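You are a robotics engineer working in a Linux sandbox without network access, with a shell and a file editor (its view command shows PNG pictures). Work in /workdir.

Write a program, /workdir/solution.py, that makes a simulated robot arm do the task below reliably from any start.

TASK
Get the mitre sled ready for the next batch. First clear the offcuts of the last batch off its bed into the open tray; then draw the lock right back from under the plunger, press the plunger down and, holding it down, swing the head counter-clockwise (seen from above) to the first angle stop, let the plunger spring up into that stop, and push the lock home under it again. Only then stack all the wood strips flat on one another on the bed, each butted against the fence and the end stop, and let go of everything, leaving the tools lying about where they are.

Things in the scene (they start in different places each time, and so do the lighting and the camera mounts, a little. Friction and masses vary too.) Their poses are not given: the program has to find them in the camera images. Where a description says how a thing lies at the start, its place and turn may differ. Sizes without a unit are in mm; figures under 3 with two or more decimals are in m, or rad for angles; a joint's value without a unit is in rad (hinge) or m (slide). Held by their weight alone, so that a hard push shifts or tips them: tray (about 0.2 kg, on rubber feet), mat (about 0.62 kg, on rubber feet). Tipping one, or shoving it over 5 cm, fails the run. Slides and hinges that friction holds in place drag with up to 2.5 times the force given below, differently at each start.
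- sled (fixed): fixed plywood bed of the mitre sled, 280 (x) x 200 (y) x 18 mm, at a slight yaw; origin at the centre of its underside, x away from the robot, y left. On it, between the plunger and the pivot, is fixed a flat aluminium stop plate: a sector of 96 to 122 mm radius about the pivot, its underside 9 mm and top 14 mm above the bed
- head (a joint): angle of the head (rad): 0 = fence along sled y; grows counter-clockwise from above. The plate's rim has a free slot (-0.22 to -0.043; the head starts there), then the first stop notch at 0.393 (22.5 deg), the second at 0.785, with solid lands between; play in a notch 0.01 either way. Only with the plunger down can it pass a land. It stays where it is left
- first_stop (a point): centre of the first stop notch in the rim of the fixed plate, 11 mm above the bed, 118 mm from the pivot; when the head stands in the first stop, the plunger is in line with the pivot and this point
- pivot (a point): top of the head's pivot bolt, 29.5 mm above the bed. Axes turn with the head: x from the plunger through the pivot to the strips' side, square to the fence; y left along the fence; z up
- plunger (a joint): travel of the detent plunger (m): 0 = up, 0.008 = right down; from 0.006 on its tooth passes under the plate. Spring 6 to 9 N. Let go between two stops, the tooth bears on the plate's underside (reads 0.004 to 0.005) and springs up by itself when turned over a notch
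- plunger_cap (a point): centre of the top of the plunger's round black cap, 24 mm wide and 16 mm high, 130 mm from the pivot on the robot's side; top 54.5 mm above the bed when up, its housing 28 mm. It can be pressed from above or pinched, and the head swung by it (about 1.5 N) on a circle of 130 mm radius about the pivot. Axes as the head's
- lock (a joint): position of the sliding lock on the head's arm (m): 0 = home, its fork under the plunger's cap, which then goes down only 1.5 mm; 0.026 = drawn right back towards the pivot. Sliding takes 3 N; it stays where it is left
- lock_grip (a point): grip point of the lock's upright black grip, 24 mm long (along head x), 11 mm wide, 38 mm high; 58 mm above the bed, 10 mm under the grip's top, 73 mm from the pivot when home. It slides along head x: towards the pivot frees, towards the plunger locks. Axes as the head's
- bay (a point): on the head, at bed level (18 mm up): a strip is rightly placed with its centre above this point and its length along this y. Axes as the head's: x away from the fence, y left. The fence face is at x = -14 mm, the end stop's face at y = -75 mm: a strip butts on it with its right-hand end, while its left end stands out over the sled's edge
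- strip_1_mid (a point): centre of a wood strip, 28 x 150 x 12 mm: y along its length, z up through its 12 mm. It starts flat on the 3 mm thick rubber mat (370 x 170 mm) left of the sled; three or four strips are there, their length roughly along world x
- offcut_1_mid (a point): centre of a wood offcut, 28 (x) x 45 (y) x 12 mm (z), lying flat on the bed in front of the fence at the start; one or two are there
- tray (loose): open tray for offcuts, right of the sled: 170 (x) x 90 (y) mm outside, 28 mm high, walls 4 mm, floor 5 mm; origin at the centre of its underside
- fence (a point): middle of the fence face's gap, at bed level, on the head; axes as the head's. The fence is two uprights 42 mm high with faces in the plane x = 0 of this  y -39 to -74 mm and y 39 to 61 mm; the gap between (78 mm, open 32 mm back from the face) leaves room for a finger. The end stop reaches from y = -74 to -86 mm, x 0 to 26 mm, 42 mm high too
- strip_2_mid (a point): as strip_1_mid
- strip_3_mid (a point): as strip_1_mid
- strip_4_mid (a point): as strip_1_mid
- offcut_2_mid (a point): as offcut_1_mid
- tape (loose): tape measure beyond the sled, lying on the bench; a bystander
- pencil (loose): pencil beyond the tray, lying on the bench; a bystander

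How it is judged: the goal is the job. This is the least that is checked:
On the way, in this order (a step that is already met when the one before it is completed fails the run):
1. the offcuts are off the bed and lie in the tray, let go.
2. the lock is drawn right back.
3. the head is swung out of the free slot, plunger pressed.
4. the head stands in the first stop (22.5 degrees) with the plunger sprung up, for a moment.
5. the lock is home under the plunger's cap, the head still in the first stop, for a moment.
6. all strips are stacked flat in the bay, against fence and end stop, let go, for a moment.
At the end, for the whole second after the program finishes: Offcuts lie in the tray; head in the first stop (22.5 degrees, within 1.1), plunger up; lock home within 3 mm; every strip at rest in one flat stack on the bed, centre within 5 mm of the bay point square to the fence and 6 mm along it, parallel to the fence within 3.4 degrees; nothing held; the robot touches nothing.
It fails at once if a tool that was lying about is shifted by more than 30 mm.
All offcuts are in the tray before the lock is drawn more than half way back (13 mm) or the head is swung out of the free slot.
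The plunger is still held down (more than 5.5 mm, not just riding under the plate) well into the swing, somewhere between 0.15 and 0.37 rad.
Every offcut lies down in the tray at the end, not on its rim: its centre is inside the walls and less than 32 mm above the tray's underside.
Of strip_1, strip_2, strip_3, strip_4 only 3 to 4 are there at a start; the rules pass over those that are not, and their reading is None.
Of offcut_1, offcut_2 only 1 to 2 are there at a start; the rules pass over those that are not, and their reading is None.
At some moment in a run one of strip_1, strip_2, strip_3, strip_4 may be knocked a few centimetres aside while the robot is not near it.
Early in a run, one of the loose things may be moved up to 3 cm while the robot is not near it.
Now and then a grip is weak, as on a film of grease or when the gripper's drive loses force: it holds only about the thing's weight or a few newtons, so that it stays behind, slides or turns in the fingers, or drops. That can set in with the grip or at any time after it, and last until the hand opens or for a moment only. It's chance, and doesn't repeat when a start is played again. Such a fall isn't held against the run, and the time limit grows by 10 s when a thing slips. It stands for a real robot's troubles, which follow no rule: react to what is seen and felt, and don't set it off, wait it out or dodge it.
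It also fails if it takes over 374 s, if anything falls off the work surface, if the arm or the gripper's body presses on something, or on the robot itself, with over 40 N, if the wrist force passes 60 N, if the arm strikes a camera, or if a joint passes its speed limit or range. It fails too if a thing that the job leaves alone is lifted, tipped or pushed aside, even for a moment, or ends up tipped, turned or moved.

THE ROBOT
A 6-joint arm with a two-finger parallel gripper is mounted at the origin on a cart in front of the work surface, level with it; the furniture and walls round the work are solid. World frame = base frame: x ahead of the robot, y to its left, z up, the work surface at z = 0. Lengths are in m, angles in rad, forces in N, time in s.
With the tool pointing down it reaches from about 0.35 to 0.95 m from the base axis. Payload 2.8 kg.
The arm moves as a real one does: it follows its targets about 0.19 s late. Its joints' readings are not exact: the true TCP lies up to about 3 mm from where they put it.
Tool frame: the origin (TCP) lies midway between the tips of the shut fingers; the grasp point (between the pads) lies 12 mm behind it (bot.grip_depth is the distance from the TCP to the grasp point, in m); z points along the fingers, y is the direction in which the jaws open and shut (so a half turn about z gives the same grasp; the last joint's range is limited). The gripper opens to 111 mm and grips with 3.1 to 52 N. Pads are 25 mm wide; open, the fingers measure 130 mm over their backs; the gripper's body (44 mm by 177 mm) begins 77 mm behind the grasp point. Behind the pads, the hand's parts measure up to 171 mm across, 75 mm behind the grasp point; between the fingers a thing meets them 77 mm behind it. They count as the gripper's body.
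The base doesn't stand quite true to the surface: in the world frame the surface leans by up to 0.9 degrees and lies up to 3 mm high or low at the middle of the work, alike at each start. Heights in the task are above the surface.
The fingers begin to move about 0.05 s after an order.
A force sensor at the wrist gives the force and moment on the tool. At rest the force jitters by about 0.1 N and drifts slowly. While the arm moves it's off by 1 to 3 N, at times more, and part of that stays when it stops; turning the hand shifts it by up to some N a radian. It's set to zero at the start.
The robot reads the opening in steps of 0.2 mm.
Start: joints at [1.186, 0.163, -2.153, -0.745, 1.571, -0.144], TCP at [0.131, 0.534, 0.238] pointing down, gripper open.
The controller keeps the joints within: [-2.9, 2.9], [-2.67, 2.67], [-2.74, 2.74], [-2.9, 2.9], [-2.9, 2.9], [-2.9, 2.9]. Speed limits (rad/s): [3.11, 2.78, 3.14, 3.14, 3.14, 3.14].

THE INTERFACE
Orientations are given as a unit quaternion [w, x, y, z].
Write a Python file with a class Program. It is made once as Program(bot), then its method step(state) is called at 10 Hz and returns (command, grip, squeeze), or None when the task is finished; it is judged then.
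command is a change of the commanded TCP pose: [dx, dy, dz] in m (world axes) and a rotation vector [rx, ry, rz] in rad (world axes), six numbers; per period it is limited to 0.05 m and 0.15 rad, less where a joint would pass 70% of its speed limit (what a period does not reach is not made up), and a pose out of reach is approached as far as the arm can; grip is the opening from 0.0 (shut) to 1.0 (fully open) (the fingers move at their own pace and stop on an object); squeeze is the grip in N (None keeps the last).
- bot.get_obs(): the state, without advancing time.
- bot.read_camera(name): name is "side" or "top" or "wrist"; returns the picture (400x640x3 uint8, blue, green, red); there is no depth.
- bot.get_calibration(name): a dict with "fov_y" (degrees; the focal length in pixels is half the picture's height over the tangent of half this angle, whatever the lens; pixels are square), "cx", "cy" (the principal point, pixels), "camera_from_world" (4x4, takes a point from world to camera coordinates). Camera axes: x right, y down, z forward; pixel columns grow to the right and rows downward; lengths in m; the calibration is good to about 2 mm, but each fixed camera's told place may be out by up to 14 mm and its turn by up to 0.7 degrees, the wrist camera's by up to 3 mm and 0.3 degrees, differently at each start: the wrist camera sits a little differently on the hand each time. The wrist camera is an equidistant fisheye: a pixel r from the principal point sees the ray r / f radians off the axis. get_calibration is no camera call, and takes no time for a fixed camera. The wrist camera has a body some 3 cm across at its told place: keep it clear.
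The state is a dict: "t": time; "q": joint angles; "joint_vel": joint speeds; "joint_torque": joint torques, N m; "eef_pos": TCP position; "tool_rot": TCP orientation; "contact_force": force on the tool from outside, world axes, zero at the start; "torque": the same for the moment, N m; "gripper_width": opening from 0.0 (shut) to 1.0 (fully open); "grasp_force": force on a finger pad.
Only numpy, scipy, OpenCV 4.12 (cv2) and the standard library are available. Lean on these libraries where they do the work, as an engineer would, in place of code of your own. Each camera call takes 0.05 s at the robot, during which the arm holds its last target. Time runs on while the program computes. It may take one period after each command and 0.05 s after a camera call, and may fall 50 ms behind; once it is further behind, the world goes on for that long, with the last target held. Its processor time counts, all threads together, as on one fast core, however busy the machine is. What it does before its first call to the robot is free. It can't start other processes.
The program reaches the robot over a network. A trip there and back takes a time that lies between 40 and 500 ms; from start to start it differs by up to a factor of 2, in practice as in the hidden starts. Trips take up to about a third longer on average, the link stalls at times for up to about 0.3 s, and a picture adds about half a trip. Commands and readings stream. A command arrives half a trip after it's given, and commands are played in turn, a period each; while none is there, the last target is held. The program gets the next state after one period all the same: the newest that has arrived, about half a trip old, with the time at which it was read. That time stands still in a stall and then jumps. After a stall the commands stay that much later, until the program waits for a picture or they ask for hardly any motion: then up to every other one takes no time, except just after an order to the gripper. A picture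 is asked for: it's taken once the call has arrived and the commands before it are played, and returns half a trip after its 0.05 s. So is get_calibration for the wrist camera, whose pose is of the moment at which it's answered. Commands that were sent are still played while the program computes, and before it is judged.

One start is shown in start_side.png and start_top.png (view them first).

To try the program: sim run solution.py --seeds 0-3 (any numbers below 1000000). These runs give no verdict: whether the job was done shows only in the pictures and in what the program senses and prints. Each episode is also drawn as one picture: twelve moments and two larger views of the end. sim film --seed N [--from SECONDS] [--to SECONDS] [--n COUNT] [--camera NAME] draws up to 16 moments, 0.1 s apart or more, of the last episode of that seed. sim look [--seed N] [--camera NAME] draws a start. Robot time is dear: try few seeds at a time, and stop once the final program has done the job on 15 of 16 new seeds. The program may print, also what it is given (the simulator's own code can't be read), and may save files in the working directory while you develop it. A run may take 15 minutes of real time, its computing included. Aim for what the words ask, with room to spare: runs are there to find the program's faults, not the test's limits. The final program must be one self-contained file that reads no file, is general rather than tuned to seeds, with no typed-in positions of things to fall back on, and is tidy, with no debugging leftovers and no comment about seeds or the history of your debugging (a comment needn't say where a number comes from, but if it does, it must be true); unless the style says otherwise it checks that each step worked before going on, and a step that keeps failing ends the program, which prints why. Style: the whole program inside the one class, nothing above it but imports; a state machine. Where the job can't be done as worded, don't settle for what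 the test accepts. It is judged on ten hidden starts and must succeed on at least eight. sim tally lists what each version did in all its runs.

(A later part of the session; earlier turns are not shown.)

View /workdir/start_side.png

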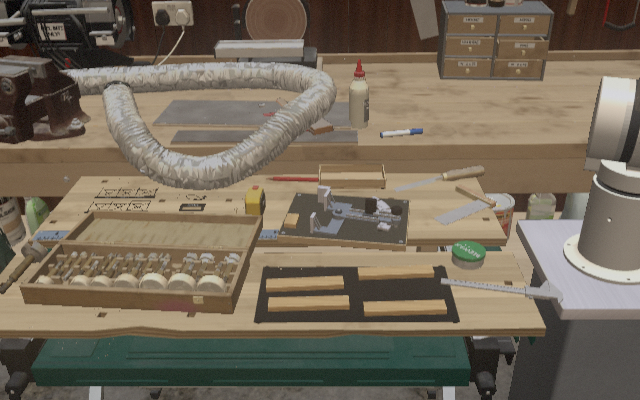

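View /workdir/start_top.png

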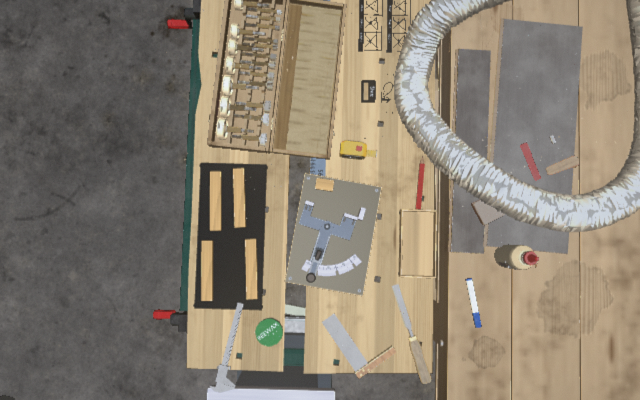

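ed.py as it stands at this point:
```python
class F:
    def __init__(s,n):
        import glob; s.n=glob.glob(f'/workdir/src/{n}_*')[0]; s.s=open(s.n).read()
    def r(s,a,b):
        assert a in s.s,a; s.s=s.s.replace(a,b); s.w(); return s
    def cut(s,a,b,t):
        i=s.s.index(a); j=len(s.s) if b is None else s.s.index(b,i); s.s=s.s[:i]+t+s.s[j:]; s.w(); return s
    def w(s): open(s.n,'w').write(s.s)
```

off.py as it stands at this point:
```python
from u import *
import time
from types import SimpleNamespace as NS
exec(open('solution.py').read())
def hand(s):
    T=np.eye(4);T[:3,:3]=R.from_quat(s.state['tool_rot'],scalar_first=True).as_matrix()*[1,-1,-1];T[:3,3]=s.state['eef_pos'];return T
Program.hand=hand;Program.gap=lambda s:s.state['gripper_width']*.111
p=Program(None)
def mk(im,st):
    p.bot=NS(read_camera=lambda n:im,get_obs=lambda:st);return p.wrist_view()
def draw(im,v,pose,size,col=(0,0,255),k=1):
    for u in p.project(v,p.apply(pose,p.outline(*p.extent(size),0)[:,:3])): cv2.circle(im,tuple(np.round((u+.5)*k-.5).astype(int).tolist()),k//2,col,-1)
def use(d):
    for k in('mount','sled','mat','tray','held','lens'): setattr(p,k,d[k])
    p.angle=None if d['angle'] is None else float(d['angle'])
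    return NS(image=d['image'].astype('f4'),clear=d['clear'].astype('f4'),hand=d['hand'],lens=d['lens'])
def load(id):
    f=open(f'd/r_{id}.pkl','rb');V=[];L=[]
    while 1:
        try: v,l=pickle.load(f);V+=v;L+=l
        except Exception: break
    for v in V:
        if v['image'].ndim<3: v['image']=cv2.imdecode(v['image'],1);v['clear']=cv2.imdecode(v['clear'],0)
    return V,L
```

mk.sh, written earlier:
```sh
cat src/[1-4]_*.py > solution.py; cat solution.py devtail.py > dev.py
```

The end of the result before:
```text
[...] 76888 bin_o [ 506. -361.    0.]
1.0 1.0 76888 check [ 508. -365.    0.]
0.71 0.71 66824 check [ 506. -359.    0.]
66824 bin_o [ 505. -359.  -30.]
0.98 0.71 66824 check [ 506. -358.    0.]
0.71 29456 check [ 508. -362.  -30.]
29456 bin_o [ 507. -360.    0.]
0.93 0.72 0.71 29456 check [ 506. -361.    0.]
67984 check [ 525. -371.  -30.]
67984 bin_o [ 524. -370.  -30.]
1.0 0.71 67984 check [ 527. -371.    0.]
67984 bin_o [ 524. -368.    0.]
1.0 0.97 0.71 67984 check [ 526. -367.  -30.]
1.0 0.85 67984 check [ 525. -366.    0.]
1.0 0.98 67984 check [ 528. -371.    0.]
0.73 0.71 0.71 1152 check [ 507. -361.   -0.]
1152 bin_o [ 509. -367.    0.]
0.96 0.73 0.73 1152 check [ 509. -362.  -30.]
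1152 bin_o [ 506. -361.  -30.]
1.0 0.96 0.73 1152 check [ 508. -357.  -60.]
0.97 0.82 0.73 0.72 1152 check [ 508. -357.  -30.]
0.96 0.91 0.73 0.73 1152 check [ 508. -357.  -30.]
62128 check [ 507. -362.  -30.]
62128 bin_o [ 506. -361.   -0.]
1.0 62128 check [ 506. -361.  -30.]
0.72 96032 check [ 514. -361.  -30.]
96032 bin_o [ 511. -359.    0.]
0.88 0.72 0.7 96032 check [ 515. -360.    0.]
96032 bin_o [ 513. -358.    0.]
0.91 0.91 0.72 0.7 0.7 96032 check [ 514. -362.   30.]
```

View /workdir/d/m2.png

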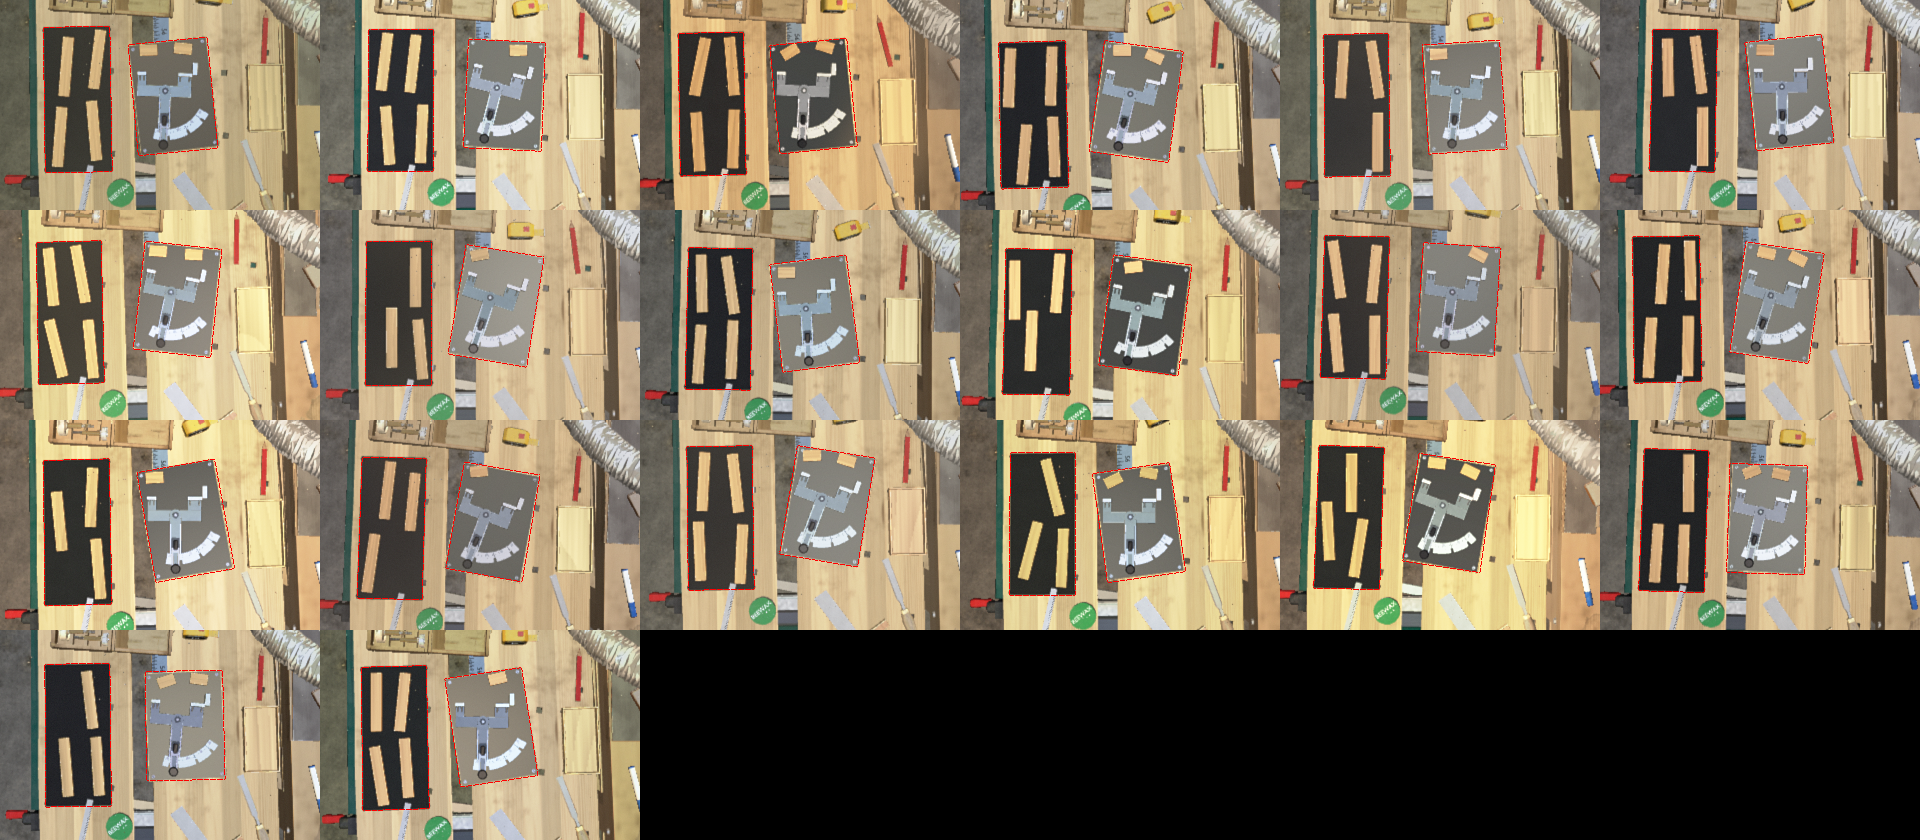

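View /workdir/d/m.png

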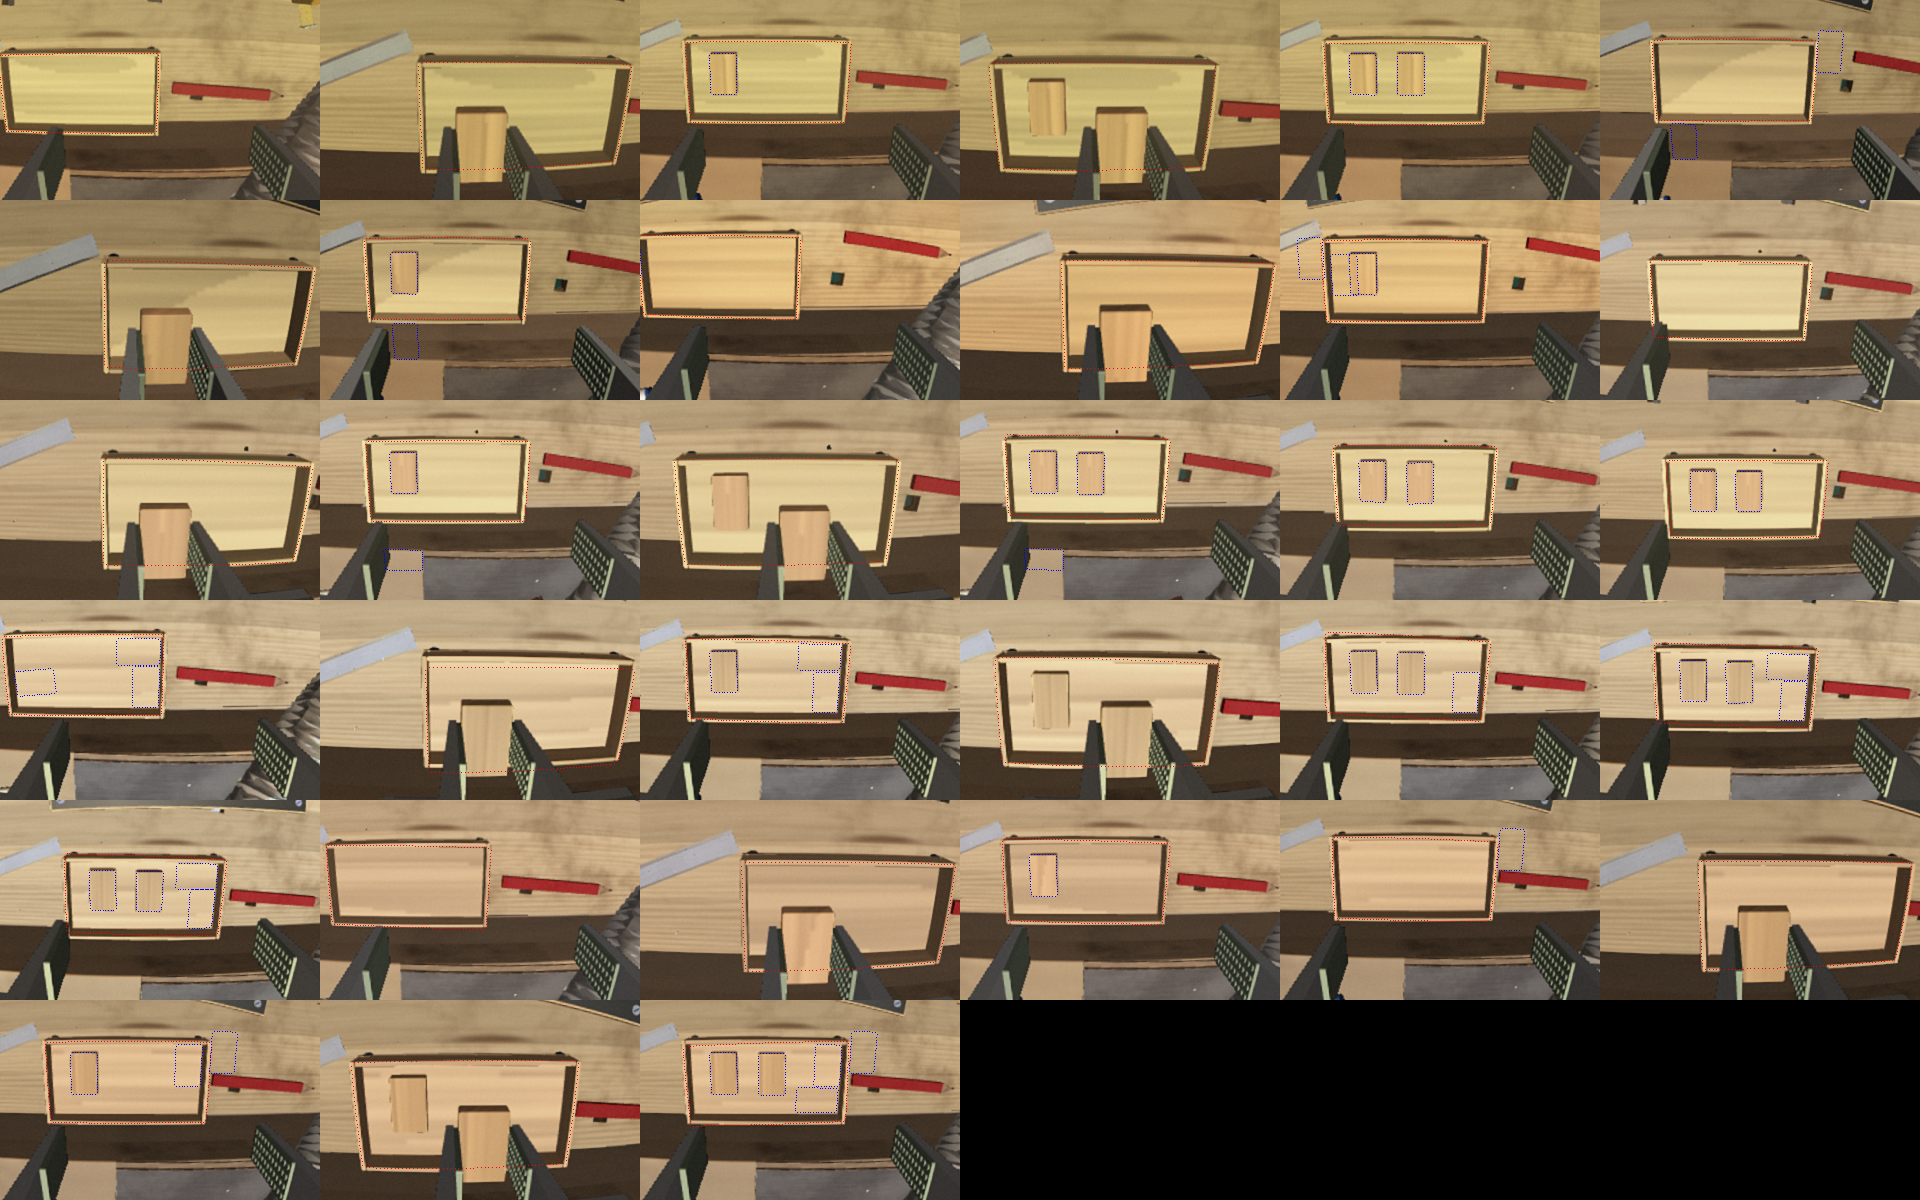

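```bash
cd /workdir; python3 - <<'E'
from ed import F
v=F(4);s=F(2)
v.r("            offsets = [self.coords(piece.pose","            if piece.support < 0.78 and not self.over(piece.pose, self.mat, self.MAT):\n                continue\n            offsets = [self.coords(piece.pose")
s.r("slot, 0.006, 0,","slot, 0.003, 0,")
E
sh mk.sh; cat > t8.py <<'E'
from off import *
import sys
o=[]
def fmt(P): return [(*(p.coords(q.pose,p.sled)[[0,1,2,4]]*1e3).round().astype(int).tolist(),round(float(q.support),2)) for q in P]
for id in sys.argv[1:]:
  V,L=load(id);p.bare_bench=[use(d) for d in V[:5]];v=p.bare_bench[0];use(V[-1]);mat=p.find_mat(v,p.level(p.frame(.53,.12),-.015),.27);n=0;prev=None;ns=0
  for d in V:
    v=use(d);p.mat=mat;im=d['image'].copy();t=time.process_time();P=None
    if 'choose_strip' in d['tag'] and n<2:
        n+=1;P=p.find_pieces([v],mat,.28,p.STRIP,[-.003],p.LYING)
    if 'search' in d['tag'] and 'strip' in d['tag']:
        if prev is None: prev=v,im
        else:
            ns+=1
            if ns<3:
              c=p.frame(-.09,-.04)@prev[0].hand@np.linalg.inv(p.mount);c=p.frame(*c[:3,3])
              P=p.find_pieces([prev[0],v],c,.25,p.STRIP,.012*np.arange(-.4,4,1.3),p.ASKEW);print('    all',fmt(P));P=[q for q in P if q.height>-.01 and not p.is_furniture(q)];v,im=prev
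            prev=None
    if P is not None:
        print(id,round(d['t']),d['tag'][:12],round(time.process_time()-t,1),fmt(P))
        for q in P: draw(im,v,q.pose,q.size)
        o.append(im[:340,180:564])
    if 'check_stack' in d['tag']:
        r=[]
        for l in (1,2,3,4):
            q=p.fit_piece([v],p.bay(l),p.STRIP,p.LYING)
            r.append(q and (round(float(q.height)*1e3),round(float(p.support(v,q.pose,p.STRIP,0)),2)))
        k=p.read_stack(v,(4,3,2,1));bed=p.grid(0,*p.extent(p.BED,-.006)[1:],0,.001)
        print(id,round(d['t']),'stack',r,k,[round(float(p.wood_share(v,p.sled,bed,w)),3) for w in(30,40,50)],'strip warmth',k and np.ptp(p.colours(v,p.bay(k),p.grid(-.05,.05,-.01,.01,0,.002)).mean((0,1))).round())
while len(o)%5:o.append(o[0]*0)
cv2.imwrite('d/m.png',np.vstack([np.hstack(o[i:i+5]) for i in range(0,len(o),5)]))
E
python3 t8.py 76888 66824 29456 67984 1152 62128 96032
```

View /workdir/d/m.png

```text
76888 120 choose_strip 0.5 [(2, 253, -2, 0, 1.0), (-119, 207, -1, 0, 1.0), (120, 111, -2, 0, 0.8)]
76888 144 stack [(12, 0.93), (24, 0.37), (35, 0.32), None] 1 [0.0, 0.0, 0.0] strip warmth 98.0
76888 146 choose_strip 0.5 [(2, 253, -2, 0, 1.0), (-49, 112, -3, 0, 0.88), (130, 110, -5, 0, 0.83)]
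76888 170 stack [(13, 0.38), (24, 1.0), (36, 0.37), (46, 0.39)] 2 [0.0, 0.0, 0.0] strip warmth 97.0
    all [(129, 130, 36, -12, 0.79)]
76888 177 find_lost_st 2.5 [(129, 130, 36, -12, 0.79)]
76888 182 stack [(13, 0.38), (25, 1.0), (27, 1.0), (47, 0.45)] 2 [0.0, 0.0, 0.0] strip warmth 97.0
    all [(66, 52, 26, 15, 0.94)]
76888 190 find_lost_st 1.5 [(66, 52, 26, 15, 0.94)]
76888 194 stack [(13, 0.38), (24, 1.0), (28, 0.93), (47, 0.32)] 2 [0.0, 0.0, 0.0] strip warmth 97.0
66824 106 choose_strip 0.4 [(46, 231, -3, 0, 1.0), (-131, 310, 0, 0, 0.98), (-114, 283, 1, 0, 0.96)]
66824 132 stack [(13, 1.0), (15, 1.0), (34, 0.62), None] 1 [0.0, 0.0, 0.0] strip warmth 88.0
66824 135 choose_strip 0.4 [(-129, 310, 0, 0, 0.99), (-116, 283, -1, 0, 0.99)]
    all [(-96, 280, 0, -1, 1.0), (-156, 306, -1, 1, 1.0), (97, 131, 9, 90, 0.79)]
66824 174 find_lost_st 2.9 [(-96, 280, 0, -1, 1.0), (-156, 306, -1, 1, 1.0), (97, 131, 9, 90, 0.79)]
66824 197 stack [(13, 1.0), (14, 1.0), None, None] 1 [0.0, 0.0, 0.0] strip warmth 88.0
66824 245 stack [(12, 0.38), (24, 1.0), (36, 0.86), None] 2 [0.0, 0.0, 0.0] strip warmth 88.0
66824 273 stack [None, (25, 0.38), (38, 0.72), (47, 0.58)] 3 [0.0, 0.0, 0.0] strip warmth 88.0
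29456 97 choose_strip 0.4 [(-51, 257, -2, 0, 1.0), (119, 299, 0, 0, 1.0), (100, 332, -1, 0, 1.0)]
29456 121 stack [(13, 1.0), None, None, None] 1 [0.0, 0.0, 0.0] strip warmth 84.0
29456 124 choose_strip 0.4 [(119, 298, -3, 0, 1.0), (100, 332, 0, 0, 1.0)]
29456 166 stack [(12, 0.38), (25, 1.0), (35, 0.5), None] 2 [0.0, 0.0, 0.0] strip warmth 85.0
29456 192 stack [(13, 0.37), (24, 0.38), (37, 0.86), (48, 0.51)] 3 [0.0, 0.0, 0.0] strip warmth 86.0
67984 129 choose_strip 0.4 [(-141, 191, -1, 0, 1.0), (-171, 262, -2, 0, 1.0), (15, 328, 0, 0, 1.0), (35, 223, -2, 0, 1.0)]
67984 157 stack [(14, 1.0), (17, 1.0), None, None] 1 [0.0, 0.0, 0.0] strip warmth 72.0
67984 159 choose_strip 0.4 [(-172, 262, -4, 0, 1.0), (15, 328, -1, 0, 1.0), (34, 223, -1, 0, 1.0)]
67984 185 stack [(12, 0.38), (26, 1.0), (29, 1.0), (53, 0.74)] 2 [0.0, 0.0, 0.0] strip warmth 72.0
67984 214 stack [(13, 0.37), (25, 0.38), (39, 1.0), None] 3 [0.0, 0.0, 0.0] strip warmth 72.0
1152 124 choose_strip 0.4 [(-96, 229, -2, 0, 1.0), (-76, 262, -1, 0, 1.0), (78, 243, -2, 0, 1.0)]
    all [(-95, 230, 0, -4, 1.0), (-76, 263, 0, -7, 1.0), (77, 244, 0, -7, 0.91)]
1152 128 find_lost_st 1.6 [(-95, 230, 0, -4, 1.0), (-76, 263, 0, -7, 1.0), (77, 244, 0, -7, 0.91)]
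1152 131 stack [None, None, None, None] 0 [0.0, 0.0, 0.0] strip warmth 0
1152 133 choose_strip 0.4 [(-95, 230, -1, 0, 1.0), (-76, 262, -2, 0, 1.0), (77, 244, 0, 0, 1.0)]
    all [(78, 244, -1, -1, 1.0), (-95, 230, -2, -4, 0.91)]
1152 138 find_lost_st 1.7 [(78, 244, -1, -1, 1.0), (-95, 230, -2, -4, 0.91)]
1152 161 stack [None, None, None, None] 0 [0.0, 0.0, 0.0] strip warmth 0
1152 190 stack [None, None, None, None] 0 [0.0, 0.0, 0.0] strip warmth 0
1152 220 stack [None, None, None, None] 0 [0.0, 0.0, 0.0] strip warmth 0
1152 249 stack [None, None, None, None] 0 [0.0, 0.0, 0.0] strip warmth 0
62128 101 choose_strip 0.4 [(50, 221, -1, 0, 1.0), (-133, 308, -1, 0, 1.0), (-131, 207, -3, 0, 0.91)]
    all [(-132, 208, 0, 1, 1.0), (-132, 309, 1, 1, 0.91), (50, 222, 1, 5, 0.91)]
62128 106 find_lost_st 1.6 [(-132, 208, 0, 1, 1.0), (-132, 309, 1, 1, 0.91), (50, 222, 1, 5, 0.91)]
62128 109 stack [None, None, None, None] 0 [0.0, 0.0, 0.0] strip warmth 0
62128 113 choose_strip 0.4 [(-131, 209, 0, 0, 1.0), (50, 221, -1, 0, 1.0), (-133, 308, -3, 0, 0.91)]
    all [(50, 223, -2, -6, 1.0), (-132, 210, -2, -4, 0.91)]
62128 119 find_lost_st 1.4 [(50, 223, -2, -6, 1.0), (-132, 210, -2, -4, 0.91)]
62128 122 stack [None, None, None, None] 0 [0.0, 0.0, 0.0] strip warmth 0
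96032 158 choose_strip 0.4 [(28, 294, 0, 0, 1.0), (-162, 296, -3, 0, 0.91)]
    all [(28, 296, 2, 3, 1.0)]
96032 163 find_lost_st 1.4 [(28, 296, 2, 3, 1.0)]
96032 167 stack [None, None, None, None] 0 [0.0, 0.0, 0.0] strip warmth 0
96032 171 choose_strip 0.4 [(28, 295, 0, 0, 1.0), (-161, 296, -2, 0, 0.91)]
    all [(-1, 187, -3, -5, 1.0), (-143, 204, -1, 2, 0.91)]
96032 177 find_lost_st 1.5 [(-1, 187, -3, -5, 1.0), (-143, 204, -1, 2, 0.91)]
96032 181 stack [None, None, None, None] 0 [0.0, 0.0, 0.0] strip warmth 0
```

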